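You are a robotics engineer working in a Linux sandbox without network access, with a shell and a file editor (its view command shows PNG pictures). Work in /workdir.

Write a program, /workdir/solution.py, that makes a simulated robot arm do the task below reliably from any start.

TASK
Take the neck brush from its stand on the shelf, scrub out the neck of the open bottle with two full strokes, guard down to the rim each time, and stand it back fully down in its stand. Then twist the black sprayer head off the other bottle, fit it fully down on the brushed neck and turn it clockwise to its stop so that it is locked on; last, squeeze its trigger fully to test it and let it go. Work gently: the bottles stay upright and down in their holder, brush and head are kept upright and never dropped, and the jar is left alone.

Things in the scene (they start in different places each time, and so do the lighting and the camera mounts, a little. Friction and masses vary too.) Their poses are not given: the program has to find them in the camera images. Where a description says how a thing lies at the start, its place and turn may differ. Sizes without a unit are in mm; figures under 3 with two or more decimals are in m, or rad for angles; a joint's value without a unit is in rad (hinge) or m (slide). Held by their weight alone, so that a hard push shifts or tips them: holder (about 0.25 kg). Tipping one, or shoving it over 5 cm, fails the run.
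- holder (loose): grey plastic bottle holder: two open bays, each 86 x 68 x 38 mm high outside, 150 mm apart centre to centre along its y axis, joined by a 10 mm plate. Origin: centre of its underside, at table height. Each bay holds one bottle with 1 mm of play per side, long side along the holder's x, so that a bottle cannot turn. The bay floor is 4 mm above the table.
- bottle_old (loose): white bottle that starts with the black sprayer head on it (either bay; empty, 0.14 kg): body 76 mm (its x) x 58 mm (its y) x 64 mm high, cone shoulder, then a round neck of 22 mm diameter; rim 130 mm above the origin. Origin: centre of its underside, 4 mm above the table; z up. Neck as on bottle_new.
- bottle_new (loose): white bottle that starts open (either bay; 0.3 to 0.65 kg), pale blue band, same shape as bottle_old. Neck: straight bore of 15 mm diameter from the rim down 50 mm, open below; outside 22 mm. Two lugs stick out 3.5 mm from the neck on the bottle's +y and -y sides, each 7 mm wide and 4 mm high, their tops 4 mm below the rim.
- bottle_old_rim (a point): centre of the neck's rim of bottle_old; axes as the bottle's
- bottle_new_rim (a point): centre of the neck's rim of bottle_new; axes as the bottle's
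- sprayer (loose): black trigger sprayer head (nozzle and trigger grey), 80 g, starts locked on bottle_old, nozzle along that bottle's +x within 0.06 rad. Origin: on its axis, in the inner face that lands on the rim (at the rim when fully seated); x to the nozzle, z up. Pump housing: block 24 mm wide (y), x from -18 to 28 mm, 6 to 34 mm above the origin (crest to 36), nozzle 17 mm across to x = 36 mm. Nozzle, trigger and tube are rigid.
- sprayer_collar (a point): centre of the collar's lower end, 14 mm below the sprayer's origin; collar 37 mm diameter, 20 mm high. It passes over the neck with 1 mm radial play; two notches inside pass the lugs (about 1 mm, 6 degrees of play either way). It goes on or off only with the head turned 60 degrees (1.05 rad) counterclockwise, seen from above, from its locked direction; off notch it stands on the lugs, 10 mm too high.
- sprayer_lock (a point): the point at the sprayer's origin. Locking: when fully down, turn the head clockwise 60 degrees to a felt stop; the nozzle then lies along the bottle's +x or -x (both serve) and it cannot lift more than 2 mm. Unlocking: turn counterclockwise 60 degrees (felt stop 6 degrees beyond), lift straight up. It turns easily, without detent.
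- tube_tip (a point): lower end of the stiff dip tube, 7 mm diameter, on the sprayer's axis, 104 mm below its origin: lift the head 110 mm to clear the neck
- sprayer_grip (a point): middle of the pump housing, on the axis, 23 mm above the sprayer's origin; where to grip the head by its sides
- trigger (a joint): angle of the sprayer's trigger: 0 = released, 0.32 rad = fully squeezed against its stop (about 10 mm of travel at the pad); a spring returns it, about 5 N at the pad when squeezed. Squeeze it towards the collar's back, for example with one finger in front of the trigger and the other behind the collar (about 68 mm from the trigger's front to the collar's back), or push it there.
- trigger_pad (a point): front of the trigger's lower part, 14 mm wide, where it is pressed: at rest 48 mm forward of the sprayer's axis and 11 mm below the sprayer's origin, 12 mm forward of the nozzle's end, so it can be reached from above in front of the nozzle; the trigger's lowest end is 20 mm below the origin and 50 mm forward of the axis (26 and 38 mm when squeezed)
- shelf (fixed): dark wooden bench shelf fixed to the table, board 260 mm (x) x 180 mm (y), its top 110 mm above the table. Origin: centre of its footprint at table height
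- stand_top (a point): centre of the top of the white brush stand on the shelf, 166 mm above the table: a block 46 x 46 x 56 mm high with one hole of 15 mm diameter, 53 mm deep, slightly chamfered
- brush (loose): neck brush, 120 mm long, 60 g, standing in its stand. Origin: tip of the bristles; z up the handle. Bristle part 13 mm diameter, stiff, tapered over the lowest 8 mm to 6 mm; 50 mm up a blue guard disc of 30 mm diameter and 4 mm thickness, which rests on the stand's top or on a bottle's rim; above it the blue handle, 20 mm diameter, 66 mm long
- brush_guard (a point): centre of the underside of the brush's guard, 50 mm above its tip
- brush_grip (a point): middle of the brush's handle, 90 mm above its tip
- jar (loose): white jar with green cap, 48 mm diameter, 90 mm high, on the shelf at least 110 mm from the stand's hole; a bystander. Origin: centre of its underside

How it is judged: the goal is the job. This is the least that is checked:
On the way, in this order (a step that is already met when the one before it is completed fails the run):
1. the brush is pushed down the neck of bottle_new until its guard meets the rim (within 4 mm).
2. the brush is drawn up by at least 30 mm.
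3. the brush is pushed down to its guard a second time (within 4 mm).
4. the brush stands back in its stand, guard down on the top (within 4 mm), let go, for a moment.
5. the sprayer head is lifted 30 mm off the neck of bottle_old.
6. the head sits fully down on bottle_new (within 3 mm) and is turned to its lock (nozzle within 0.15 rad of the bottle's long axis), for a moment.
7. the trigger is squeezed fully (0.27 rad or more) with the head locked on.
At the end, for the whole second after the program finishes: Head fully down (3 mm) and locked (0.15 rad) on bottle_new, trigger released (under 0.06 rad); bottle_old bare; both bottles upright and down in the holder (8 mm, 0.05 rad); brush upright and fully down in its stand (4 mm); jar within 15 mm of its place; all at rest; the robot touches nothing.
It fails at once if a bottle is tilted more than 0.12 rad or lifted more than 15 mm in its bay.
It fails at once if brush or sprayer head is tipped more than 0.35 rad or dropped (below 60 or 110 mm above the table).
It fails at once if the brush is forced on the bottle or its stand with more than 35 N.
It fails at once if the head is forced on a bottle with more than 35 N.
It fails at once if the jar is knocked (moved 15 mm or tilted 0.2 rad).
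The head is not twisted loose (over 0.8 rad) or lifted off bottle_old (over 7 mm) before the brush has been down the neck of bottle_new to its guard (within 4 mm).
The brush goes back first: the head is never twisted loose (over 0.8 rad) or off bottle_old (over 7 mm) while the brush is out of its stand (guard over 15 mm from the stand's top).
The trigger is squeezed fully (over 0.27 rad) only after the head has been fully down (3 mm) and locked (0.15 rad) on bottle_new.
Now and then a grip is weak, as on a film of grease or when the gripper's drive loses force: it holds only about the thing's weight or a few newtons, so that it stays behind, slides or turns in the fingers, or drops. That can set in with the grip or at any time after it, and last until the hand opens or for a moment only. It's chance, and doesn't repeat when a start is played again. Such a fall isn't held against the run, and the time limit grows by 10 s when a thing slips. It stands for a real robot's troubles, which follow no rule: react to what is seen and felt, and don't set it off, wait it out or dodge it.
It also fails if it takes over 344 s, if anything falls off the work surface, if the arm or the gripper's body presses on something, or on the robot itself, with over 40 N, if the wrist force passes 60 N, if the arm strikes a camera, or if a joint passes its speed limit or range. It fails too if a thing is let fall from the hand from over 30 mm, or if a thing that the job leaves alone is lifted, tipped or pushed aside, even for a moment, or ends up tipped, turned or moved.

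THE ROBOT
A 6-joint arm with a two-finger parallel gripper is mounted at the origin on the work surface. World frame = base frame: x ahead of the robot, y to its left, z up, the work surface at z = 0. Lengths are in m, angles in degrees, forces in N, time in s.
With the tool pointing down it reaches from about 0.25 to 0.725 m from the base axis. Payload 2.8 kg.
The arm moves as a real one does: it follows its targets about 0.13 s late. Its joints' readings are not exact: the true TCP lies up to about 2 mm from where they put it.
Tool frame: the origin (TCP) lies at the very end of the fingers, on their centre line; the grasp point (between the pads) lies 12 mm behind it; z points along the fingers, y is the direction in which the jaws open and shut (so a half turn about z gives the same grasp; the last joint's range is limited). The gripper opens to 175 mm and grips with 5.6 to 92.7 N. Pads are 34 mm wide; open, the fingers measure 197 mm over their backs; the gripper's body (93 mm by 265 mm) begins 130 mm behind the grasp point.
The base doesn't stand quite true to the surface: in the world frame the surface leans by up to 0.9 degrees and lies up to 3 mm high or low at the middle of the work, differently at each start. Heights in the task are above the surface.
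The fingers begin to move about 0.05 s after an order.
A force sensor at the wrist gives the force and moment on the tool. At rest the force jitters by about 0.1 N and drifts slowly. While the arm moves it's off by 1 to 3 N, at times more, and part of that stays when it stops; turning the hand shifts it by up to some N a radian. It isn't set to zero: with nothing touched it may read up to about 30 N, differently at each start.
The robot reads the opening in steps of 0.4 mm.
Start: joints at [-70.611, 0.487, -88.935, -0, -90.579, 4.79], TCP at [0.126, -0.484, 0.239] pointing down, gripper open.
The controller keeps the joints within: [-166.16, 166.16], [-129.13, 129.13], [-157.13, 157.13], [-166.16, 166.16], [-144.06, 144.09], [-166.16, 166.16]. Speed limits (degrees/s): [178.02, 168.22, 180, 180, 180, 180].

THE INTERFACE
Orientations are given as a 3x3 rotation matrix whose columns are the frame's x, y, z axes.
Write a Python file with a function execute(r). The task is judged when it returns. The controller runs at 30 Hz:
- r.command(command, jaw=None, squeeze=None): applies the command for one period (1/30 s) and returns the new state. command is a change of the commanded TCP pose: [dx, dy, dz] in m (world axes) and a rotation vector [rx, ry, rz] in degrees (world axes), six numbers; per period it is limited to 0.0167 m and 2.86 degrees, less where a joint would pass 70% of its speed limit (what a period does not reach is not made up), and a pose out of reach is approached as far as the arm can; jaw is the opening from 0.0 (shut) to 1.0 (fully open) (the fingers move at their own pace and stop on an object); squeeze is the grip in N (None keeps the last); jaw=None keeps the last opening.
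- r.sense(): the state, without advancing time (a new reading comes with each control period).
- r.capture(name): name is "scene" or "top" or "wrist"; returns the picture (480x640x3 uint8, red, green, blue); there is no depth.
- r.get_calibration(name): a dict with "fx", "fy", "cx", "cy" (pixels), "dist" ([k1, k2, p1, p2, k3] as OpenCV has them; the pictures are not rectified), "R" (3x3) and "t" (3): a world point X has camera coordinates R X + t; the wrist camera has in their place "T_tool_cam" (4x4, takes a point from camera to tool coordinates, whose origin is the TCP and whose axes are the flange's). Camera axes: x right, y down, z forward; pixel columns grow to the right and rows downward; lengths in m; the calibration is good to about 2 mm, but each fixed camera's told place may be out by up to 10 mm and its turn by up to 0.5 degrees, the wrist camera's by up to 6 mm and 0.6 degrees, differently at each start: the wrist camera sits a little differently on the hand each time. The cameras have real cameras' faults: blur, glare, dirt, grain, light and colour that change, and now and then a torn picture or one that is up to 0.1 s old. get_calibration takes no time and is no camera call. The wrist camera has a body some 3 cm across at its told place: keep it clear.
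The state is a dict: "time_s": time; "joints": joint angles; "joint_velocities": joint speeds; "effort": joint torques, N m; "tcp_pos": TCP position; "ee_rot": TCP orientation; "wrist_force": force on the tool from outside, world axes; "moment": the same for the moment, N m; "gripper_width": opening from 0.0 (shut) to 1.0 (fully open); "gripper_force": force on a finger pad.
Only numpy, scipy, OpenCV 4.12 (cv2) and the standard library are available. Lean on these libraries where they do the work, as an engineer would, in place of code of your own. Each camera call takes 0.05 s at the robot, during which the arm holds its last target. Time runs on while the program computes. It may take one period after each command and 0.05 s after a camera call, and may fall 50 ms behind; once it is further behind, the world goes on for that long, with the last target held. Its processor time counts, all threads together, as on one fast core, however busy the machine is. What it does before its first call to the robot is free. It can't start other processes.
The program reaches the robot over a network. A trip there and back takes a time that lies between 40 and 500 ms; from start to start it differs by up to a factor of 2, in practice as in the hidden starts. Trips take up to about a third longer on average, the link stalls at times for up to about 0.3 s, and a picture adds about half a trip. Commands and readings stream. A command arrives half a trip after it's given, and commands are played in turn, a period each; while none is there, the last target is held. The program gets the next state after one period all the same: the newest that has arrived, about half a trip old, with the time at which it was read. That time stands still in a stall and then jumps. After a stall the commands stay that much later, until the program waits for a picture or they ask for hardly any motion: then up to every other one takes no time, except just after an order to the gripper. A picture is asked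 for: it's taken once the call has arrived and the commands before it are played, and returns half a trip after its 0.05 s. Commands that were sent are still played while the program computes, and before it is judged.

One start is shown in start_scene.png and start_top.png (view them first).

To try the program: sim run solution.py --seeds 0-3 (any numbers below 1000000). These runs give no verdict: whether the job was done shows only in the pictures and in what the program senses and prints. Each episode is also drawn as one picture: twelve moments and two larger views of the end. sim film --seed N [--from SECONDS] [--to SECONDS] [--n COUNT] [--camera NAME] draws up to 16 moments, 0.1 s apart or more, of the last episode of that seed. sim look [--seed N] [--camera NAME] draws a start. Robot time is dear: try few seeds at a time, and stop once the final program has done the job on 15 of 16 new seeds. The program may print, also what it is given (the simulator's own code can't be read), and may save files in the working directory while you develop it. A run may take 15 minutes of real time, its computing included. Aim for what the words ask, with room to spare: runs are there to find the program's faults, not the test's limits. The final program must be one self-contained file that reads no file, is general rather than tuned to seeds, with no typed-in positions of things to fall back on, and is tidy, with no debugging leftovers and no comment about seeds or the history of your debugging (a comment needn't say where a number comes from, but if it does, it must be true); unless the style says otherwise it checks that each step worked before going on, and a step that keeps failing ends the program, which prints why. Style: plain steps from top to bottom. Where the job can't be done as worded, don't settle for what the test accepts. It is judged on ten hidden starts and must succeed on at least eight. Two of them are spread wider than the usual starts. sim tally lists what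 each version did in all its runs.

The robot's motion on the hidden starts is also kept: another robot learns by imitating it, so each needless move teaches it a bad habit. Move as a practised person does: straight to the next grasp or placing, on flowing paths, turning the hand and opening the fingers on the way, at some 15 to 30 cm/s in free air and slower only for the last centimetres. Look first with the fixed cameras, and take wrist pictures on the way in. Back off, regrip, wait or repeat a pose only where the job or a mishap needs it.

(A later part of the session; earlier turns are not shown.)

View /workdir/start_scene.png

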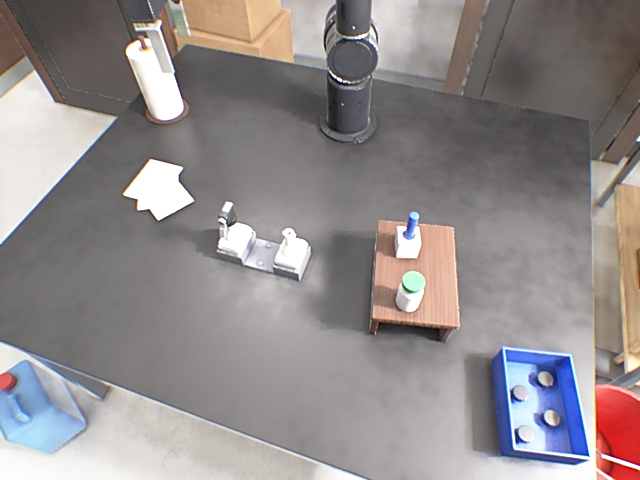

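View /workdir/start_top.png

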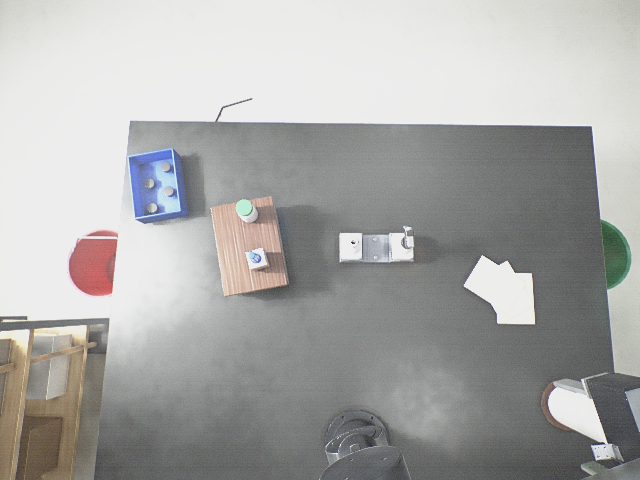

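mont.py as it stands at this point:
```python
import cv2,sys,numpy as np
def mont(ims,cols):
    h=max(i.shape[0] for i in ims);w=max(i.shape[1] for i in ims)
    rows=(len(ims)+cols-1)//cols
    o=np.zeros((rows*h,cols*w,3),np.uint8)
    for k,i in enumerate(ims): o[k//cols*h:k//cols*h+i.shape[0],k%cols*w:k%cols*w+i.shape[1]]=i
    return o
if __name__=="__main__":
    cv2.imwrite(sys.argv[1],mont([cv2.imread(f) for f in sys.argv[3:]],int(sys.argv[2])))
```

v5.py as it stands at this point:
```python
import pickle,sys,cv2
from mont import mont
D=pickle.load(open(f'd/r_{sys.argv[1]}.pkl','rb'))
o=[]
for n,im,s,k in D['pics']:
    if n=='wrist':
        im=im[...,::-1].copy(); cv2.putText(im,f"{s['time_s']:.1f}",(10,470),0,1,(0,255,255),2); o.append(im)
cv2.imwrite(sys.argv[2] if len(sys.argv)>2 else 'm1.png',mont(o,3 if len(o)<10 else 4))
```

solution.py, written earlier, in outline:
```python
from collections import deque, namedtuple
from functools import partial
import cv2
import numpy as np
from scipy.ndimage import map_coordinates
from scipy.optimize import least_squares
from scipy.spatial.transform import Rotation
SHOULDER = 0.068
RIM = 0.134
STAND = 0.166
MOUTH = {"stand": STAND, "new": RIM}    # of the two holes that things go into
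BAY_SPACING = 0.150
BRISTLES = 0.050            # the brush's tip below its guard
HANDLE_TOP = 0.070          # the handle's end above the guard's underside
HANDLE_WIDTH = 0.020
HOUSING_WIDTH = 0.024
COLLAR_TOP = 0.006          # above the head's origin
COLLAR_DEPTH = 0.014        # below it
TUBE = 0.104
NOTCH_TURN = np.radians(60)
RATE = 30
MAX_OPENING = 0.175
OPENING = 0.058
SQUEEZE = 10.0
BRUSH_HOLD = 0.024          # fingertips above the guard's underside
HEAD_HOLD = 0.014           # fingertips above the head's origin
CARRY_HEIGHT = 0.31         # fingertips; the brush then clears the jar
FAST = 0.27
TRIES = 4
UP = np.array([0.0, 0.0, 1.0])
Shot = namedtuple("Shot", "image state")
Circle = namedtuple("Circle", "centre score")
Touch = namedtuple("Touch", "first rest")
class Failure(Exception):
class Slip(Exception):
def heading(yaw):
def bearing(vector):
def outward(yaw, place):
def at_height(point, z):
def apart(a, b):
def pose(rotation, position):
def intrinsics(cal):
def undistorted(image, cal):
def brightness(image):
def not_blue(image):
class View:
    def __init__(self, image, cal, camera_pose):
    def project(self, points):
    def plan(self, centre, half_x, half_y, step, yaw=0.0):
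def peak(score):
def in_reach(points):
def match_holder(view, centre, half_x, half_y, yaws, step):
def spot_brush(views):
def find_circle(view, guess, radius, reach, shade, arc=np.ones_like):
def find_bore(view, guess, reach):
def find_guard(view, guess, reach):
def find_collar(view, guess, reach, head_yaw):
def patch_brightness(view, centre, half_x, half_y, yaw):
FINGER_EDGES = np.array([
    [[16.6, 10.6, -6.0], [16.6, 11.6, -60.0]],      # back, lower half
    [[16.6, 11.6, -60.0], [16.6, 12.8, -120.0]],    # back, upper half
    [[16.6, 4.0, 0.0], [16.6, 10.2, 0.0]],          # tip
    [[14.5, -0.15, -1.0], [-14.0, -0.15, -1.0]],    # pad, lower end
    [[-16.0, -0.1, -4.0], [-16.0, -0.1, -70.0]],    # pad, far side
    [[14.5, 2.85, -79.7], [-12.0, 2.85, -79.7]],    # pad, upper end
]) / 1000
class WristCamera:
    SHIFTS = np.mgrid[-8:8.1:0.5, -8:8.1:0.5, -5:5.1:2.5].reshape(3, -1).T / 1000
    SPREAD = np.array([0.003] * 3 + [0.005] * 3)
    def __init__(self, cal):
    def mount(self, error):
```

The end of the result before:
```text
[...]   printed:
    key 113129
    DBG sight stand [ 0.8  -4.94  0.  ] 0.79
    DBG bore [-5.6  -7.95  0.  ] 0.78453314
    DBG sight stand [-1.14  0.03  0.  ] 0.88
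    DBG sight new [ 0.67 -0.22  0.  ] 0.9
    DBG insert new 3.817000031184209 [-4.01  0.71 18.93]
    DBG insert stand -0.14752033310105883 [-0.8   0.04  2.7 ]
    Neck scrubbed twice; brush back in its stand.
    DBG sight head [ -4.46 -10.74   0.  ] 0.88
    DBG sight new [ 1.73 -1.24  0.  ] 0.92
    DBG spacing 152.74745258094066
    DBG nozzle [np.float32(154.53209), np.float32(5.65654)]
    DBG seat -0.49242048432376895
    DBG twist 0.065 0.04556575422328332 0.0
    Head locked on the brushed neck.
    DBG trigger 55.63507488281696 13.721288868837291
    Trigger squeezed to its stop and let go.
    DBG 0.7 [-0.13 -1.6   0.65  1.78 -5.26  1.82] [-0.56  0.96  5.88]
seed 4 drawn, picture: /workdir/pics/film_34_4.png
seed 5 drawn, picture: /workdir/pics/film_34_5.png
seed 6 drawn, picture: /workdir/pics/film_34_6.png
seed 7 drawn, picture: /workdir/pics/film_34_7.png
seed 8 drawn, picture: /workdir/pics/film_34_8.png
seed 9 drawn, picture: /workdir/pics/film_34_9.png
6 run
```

```bash
cd /workdir; python3 plot.py 94639 5 24 m1.png; cat > an.py <<'E'
import pickle,sys,glob,numpy as np,os
np.set_printoptions(precision=1,suppress=True,linewidth=170)
for k in sys.argv[1:]:
    D=pickle.load(open(f'd/r_{k}.pkl','rb'));L=D['log'];g=lambda k:np.array([l[3][k] for l in L])
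    P,F,W,t,gf,R=g('tcp_pos'),g('wrist_force'),g('gripper_width')*175,g('time_s'),g('gripper_force'),g('ee_rot');C=np.array([l[0] for l in L])[:,:3]+D['p0']['tcp_pos']
    vz=np.gradient(P[:,2]); out=[]
    hd=(abs(W-24)<1)&(gf>5); last=P[hd][-1]; near=np.linalg.norm(P[:,:2]-last[:2],axis=1)<.004; h=(P[:,2]-last[2])*1000
    a=hd&near&(h>15)&(h<40); i=np.argmax(hd&near&(h<2.5)); b=hd&near&(h<8)&(np.arange(len(h))<i)
    print(k,'collar',(F[b].mean(0)-F[a].mean(0)),'picerr',*[(p[2]['tcp_pos']-C[p[3]-1])*1000 for p in D['pics'] if p[0]=='wrist'])
E
python3 an.py 92820 119161 78372 98053 52820 99276 75757 94639 61695 113129
cat > p3.py <<'E'
def execute(r):
    np.set_printoptions(precision=1,suppress=True,linewidth=200)
    a=Arm(r); A=np.array([.45,-.1,.31]); B=np.array([.5,.2,.31])
    a.move((A,.3,0.)); a.hold(.5)
    for ease,tail in((.4,0),(.4,.012),(.7,0),(.55,.008)):
      for p in (B,A):
        u=(p-a.pos)/np.linalg.norm(p-a.pos)
        a.move(*([(p-u*tail,.27),(p,tail/.2)] if tail else [(p,.27)]),ease=ease); S=[]
        for i in range(36): a.hold(1/30); S.append(a.state)
        e=np.array([(s['tcp_pos']-S[-1]['tcp_pos'])*1000 for s in S]); n=int(a.lag*30)-4
        print(ease,tail,'along',(e@u)[n:n+18],'\n      z',e[n:n+18,2])
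E
cat solution.py p3.py > t.py; sim run t.py --seeds 8
```

View /workdir/m1.png

```text
92820 collar [1.1 1.  1.2] picerr [-0.3 -0.7  0.8] [-0.  -0.3  0.6] [ 0.1 -0.2  0.7] [-0.  -0.2  0.8] [-0.1 -0.1  0.9]
119161 collar [0.4 0.3 0.5] picerr [-0.5 -0.6  0.8] [-0.2 -0.3  0.3] [-0.1  0.1  0.7] [-0.2 -0.   0.7] [-0.2  0.5  1.1]
78372 collar [-0.2 -0.7 -0.1] picerr [-0.8 -0.9  1.3] [ 0.1 -0.4  0.4] [ 0.1 -0.4  0.9] [-0.3 -0.6  0.9] [ 0.1 -0.3  0.5]
98053 collar [ 0.6 -1.6  0.4] picerr [-0.5 -0.6  0.7] [-0.2 -0.3  0.3] [ 0.1 -0.1  0.5] [-0.1  0.4  0.7] [-0.1  0.5  0.7]
52820 collar [0.2 0.8 0.6] picerr [-0.2 -0.5  0.8] [-0.7  0.5 -0.3] [-0.2 -0.6  0.7] [-0.4 -0.   0.7]
99276 collar [0.2 0.3 0.3] picerr [-0.3 -0.7  0.7] [-0.3 -0.3  0.5] [-0.1 -0.   0.7] [-0.4  0.2  1. ] [ 0.  -0.4  0.6] [-0.   0.2  1.1]
75757 collar [0.2 1.3 0.5] picerr [-0.4 -0.8  0.9] [-0.  -0.2  0.5] [ 0.1 -0.1  0.7] [-0.6 -0.5  0.8] [0.1 0.2 1.1]
94639 collar [-0.1 -0.3  0.4] picerr [-0.5 -0.8  1.1] [-0.1 -0.4  0.6] [ 0.3 -0.4  0.9] [ 0.  -0.   0.7] [-0.1 -0.5  0.6] [-0.1  0.5  1.3]
61695 collar [-0.6  1.   0.5] picerr [-0.7 -1.4  0.8] [-0.  -0.4  0.6] [-0.1  0.5  0.7] [-0.1  0.3  1.3] [ 0.1 -0.2  0.6]
113129 collar [-0.1  0.9  0.5] picerr [-0.2 -0.6  1.1] [-0.2 -0.2  0.1] [ 0.1 -0.3  0.3] [-0.4 -0.2  0.7]
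seed 8: ran (27.26 s)
  peaks (forces smoothed over 0.04 s; joint_speed as a share of its limit): {'wrist_N': 3.43, 'joint_speed': 0.23}
  printed:
    0.4 0 along [-0.7 -0.3 -0.2 -0.2 -0.2 -0.2 -0.2 -0.1 -0.1 -0.1 -0.  -0.  -0.  -0.  -0.  -0.   0. ] 
          z [-1.1 -1.  -0.7 -0.6 -0.5 -0.4 -0.4 -0.2 -0.2 -0.2 -0.1 -0.1 -0.1 -0.1 -0.  -0.   0. ]
    0.4 0 along [-0. -0. -0. -0.  0. -0. -0. -0. -0. -0. -0. -0. -0. -0.  0. -0.  0.] 
          z [ 1.2  1.1  1.1  1.2  1.2  1.1  1.   0.9  0.4  0.3  0.2  0.2  0.1  0.   0.  -0.1  0. ]
    0.4 0.012 along [-0.7 -0.6 -0.6 -0.5 -0.5 -0.5 -0.4 -0.3 -0.3 -0.2 -0.2 -0.1 -0.1 -0.1 -0.1 -0.1 -0.   0. ] 
          z [ 0.4  0.4  0.4  0.4  0.3  0.3  0.2  0.2  0.2  0.1  0.1  0.1  0.1  0.   0.   0.  -0.   0. ]
    0.4 0.012 along [-1.1 -0.7 -0.6 -0.5 -0.5 -0.5 -0.5 -0.5 -0.5 -0.5 -0.5 -0.5 -0.5 -0.4 -0.1 -0.1 -0.1  0. ] 
          z [ 0.6  0.6  0.6  0.6  0.6  0.5  0.4  0.4  0.4  0.3  0.2  0.  -0.1 -0.2 -0.1 -0.1 -0.   0. ]
    0.7 0 along [-0.5 -0.4 -0.5 -0.5 -0.4 -0.5 -0.5 -0.4 -0.4 -0.4 -0.4 -0.3 -0.2 -0.2 -0.1 -0.1 -0.1  0. ] 
          z [-0.1  0.   0.1  0.2  0.3  0.3  0.3  0.4  0.4  0.3  0.3  0.2  0.1  0.1  0.   0.   0.   0. ]
    0.7 0 along [-0.8 -0.5 -0.5 -0.5 -0.5 -0.5 -0.5 -0.5 -0.5 -0.4 -0.4 -0.3 -0.2 -0.2 -0.2 -0.1 -0.   0. ] 
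          z [0.8 0.8 0.8 0.8 0.8 0.8 0.8 0.7 0.7 0.5 0.4 0.3 0.2 0.2 0.2 0.1 0.1 0. ]
    0.55 0.008 along [-0.9 -0.7 -0.6 -0.5 -0.5 -0.5 -0.5 -0.4 -0.3 -0.3 -0.2 -0.1 -0.1 -0.1 -0.1 -0.  -0.   0. ] 
          z [0.  0.1 0.2 0.3 0.3 0.3 0.3 0.3 0.3 0.3 0.3 0.1 0.1 0.  0.1 0.  0.  0. ]
    0.55 0.008 along [-0.7 -0.7 -0.7 -0.6 -0.6 -0.6 -0.4 -0.3 -0.3 -0.2 -0.2 -0.2 -0.2 -0.2 -0.1 -0.1 -0.1  0. ] 
          z [ 0.7  0.8  0.7  0.7  0.6  0.4 -0.  -0.1 -0.1 -0.2 -0.2 -0.2 -0.2 -0.2 -0.2 -0.2 -0.1  0. ]
seed 8 drawn, picture: /workdir/pics/film_35_8.png
1 run
```

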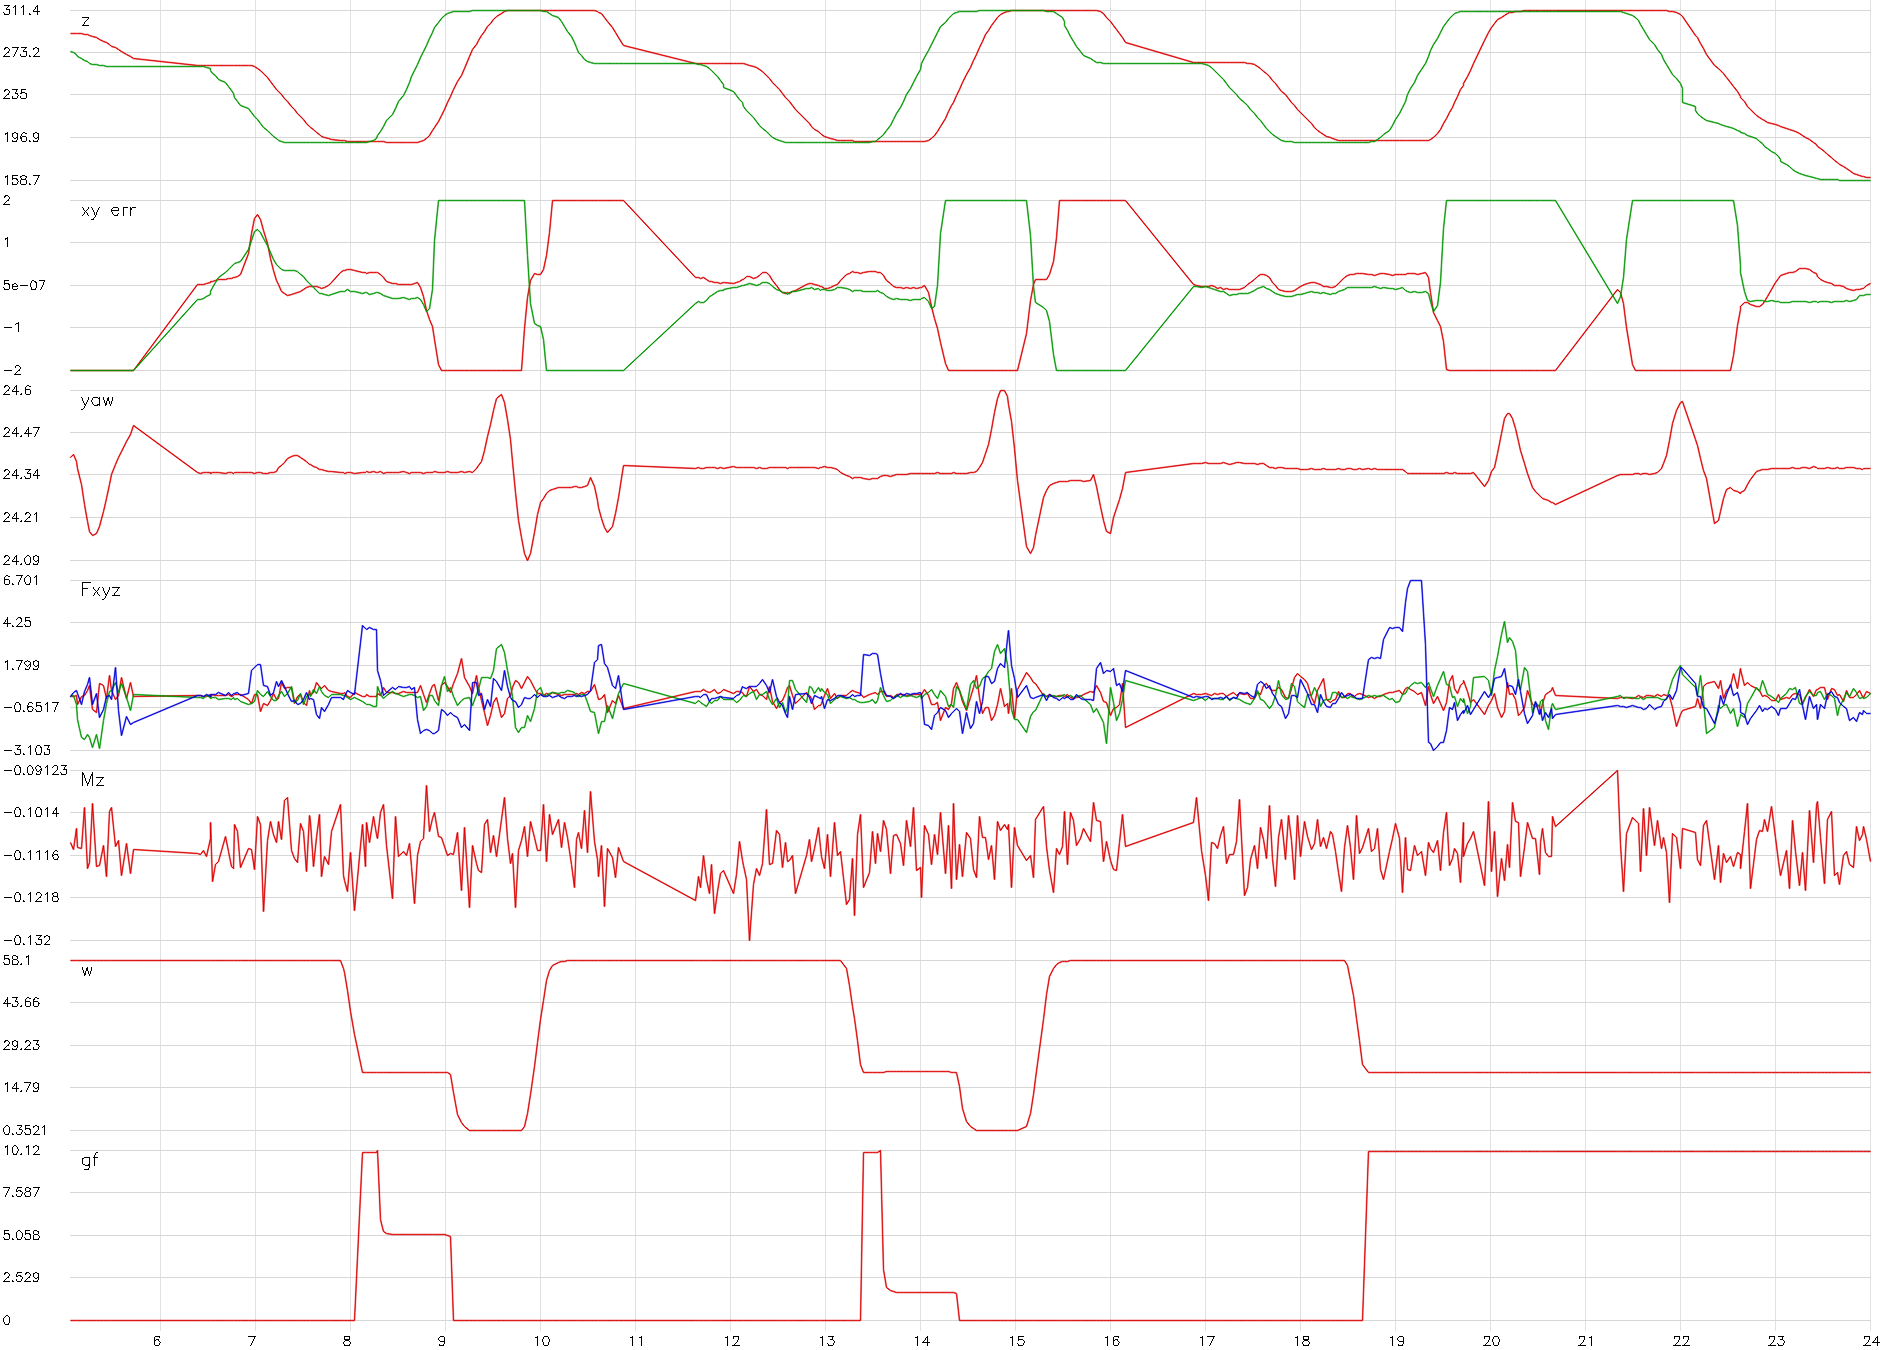

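```bash
cd /workdir; cat > v8.py <<'E'
import pickle,sys
from solution import *
from mont import mont
np.set_printoptions(precision=2,suppress=True,linewidth=170)
for k,i in (('99276',3),('99276',1),('61695',3),('75757',1)):
    D=pickle.load(open(f'd/r_{k}.pkl','rb')); W=[p for p in D['pics'] if p[0]=='wrist']
    a,b=W[i],W[i+1]
    print(k,a[2]['time_s'],b[2]['time_s'],(b[2]['tcp_pos']-a[2]['tcp_pos'])*1000,Rotation.from_matrix(b[2]['ee_rot']@a[2]['ee_rot'].T).as_rotvec()*1000,a[2]['joint_velocities'])
    for sl in (np.s_[130:250,200:460],np.s_[10:130,100:540],np.s_[270:400,100:540]):
        A,B=[x[1][sl].mean(2).astype('f4') for x in (a,b)]
        w=np.eye(2,3,dtype='f4'); print('   ',cv2.findTransformECC(A,B,w,cv2.MOTION_TRANSLATION)[1][:,2])
o=[]
for k in sys.argv[1:]:
    D=pickle.load(open(f'd/r_{k}.pkl','rb')); W=[Shot(undistorted(p[1],D['cal']['wrist']),p[2]) for p in D['pics'] if p[0]=='wrist']
    E=[]
    for s in W:
        if s.state['gripper_width']>.3:
            c=WristCamera(D['cal']['wrist']); c.calibrate(s); E.append(c.error*1000)
    print(k,*E,sep='\n    ')
E
python3 v8.py 99276 75757 94639 61695 113129 52820; python3 v5.py 99276
```

View /workdir/m1.png

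```text
99276 13.2167 14.1333 [ 0.42 -0.55 -0.35] [-0.02 -0.05 -0.91] [-0.12  0.2   0.23 -0.08  0.18 -0.15]
    [-0.81  1.61]
    [-0.57  1.65]
    [-0.32  0.26]
99276 6.7833 7.7833 [0.25 0.23 0.21] [ 0.57 -0.64  0.04] [ 0.04 -0.01  0.19 -0.02 -0.2   0.03]
    [0.37 0.48]
    [0.48 0.91]
    [0.02 0.02]
61695 28.5167 29.725 [ 0.21 -0.53 -0.66] [ 0.12  0.48 -0.79] [-0.06  0.4   0.09  0.06  0.3   0.01]
    [-1.05  0.98]
    [-0.98  0.95]
    [-0.31  0.19]
75757 6.8833 7.95 [0.16 0.09 0.24] [ 0.27 -0.43 -0.07] [-0.01 -0.04  0.12 -0.07 -0.06 -0.05]
    [0.26 0.26]
    [0.33 0.64]
    [ 0.06 -0.05]
99276
    [-5.33 -1.54 -3.31 -1.34  0.56 -2.79]
    [-5.06 -1.38 -3.46 -0.62 -0.54 -2.25]
    [-5.06 -1.38 -3.46 -0.62 -0.54 -2.25]
    [-5.22 -1.38 -3.74 -0.47  0.57 -3.07]
75757
    [-0.66 -2.15  2.83 -4.62  3.33  0.97]
    [-0.65 -1.96  3.28 -4.67  2.86  3.52]
    [-0.39 -2.    3.17 -4.02  2.3   1.26]
    [-0.26 -2.    3.   -3.82  1.85  0.55]
94639
    [-1.11  1.9  -0.01 -0.34  5.33  0.81]
    [-0.68  2.22  0.15  1.    2.78  1.82]
    [-0.68  2.22  0.15  1.    2.78  1.82]
    [-0.68  2.22  0.15  1.    2.78  1.82]
    [-0.91  2.04  0.51  1.48  4.09 -0.33]
61695
    [ 0.35  2.29  0.01  0.97  2.06 -3.18]
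    [ 0.61  2.69 -0.03  3.85  0.87 -4.16]
    [-0.08  2.58  0.15  3.71  3.53 -4.18]
    [-0.08  2.55  0.02  4.36  3.91 -6.16]
113129
    [-0.2  -1.69  0.5   2.02 -4.44  0.11]
    [-0.19 -1.57  0.59  2.67 -5.21  0.53]
    [-0.42 -1.91  0.28  1.11 -3.29 -0.01]
52820
    [-2.23 -0.07 -5.99 -3.46  1.85  3.29]
    [-2.46 -0.12 -6.08 -4.28  2.37  4.65]
    [-1.9  -0.26 -5.61 -3.75  0.8   2.69]
```

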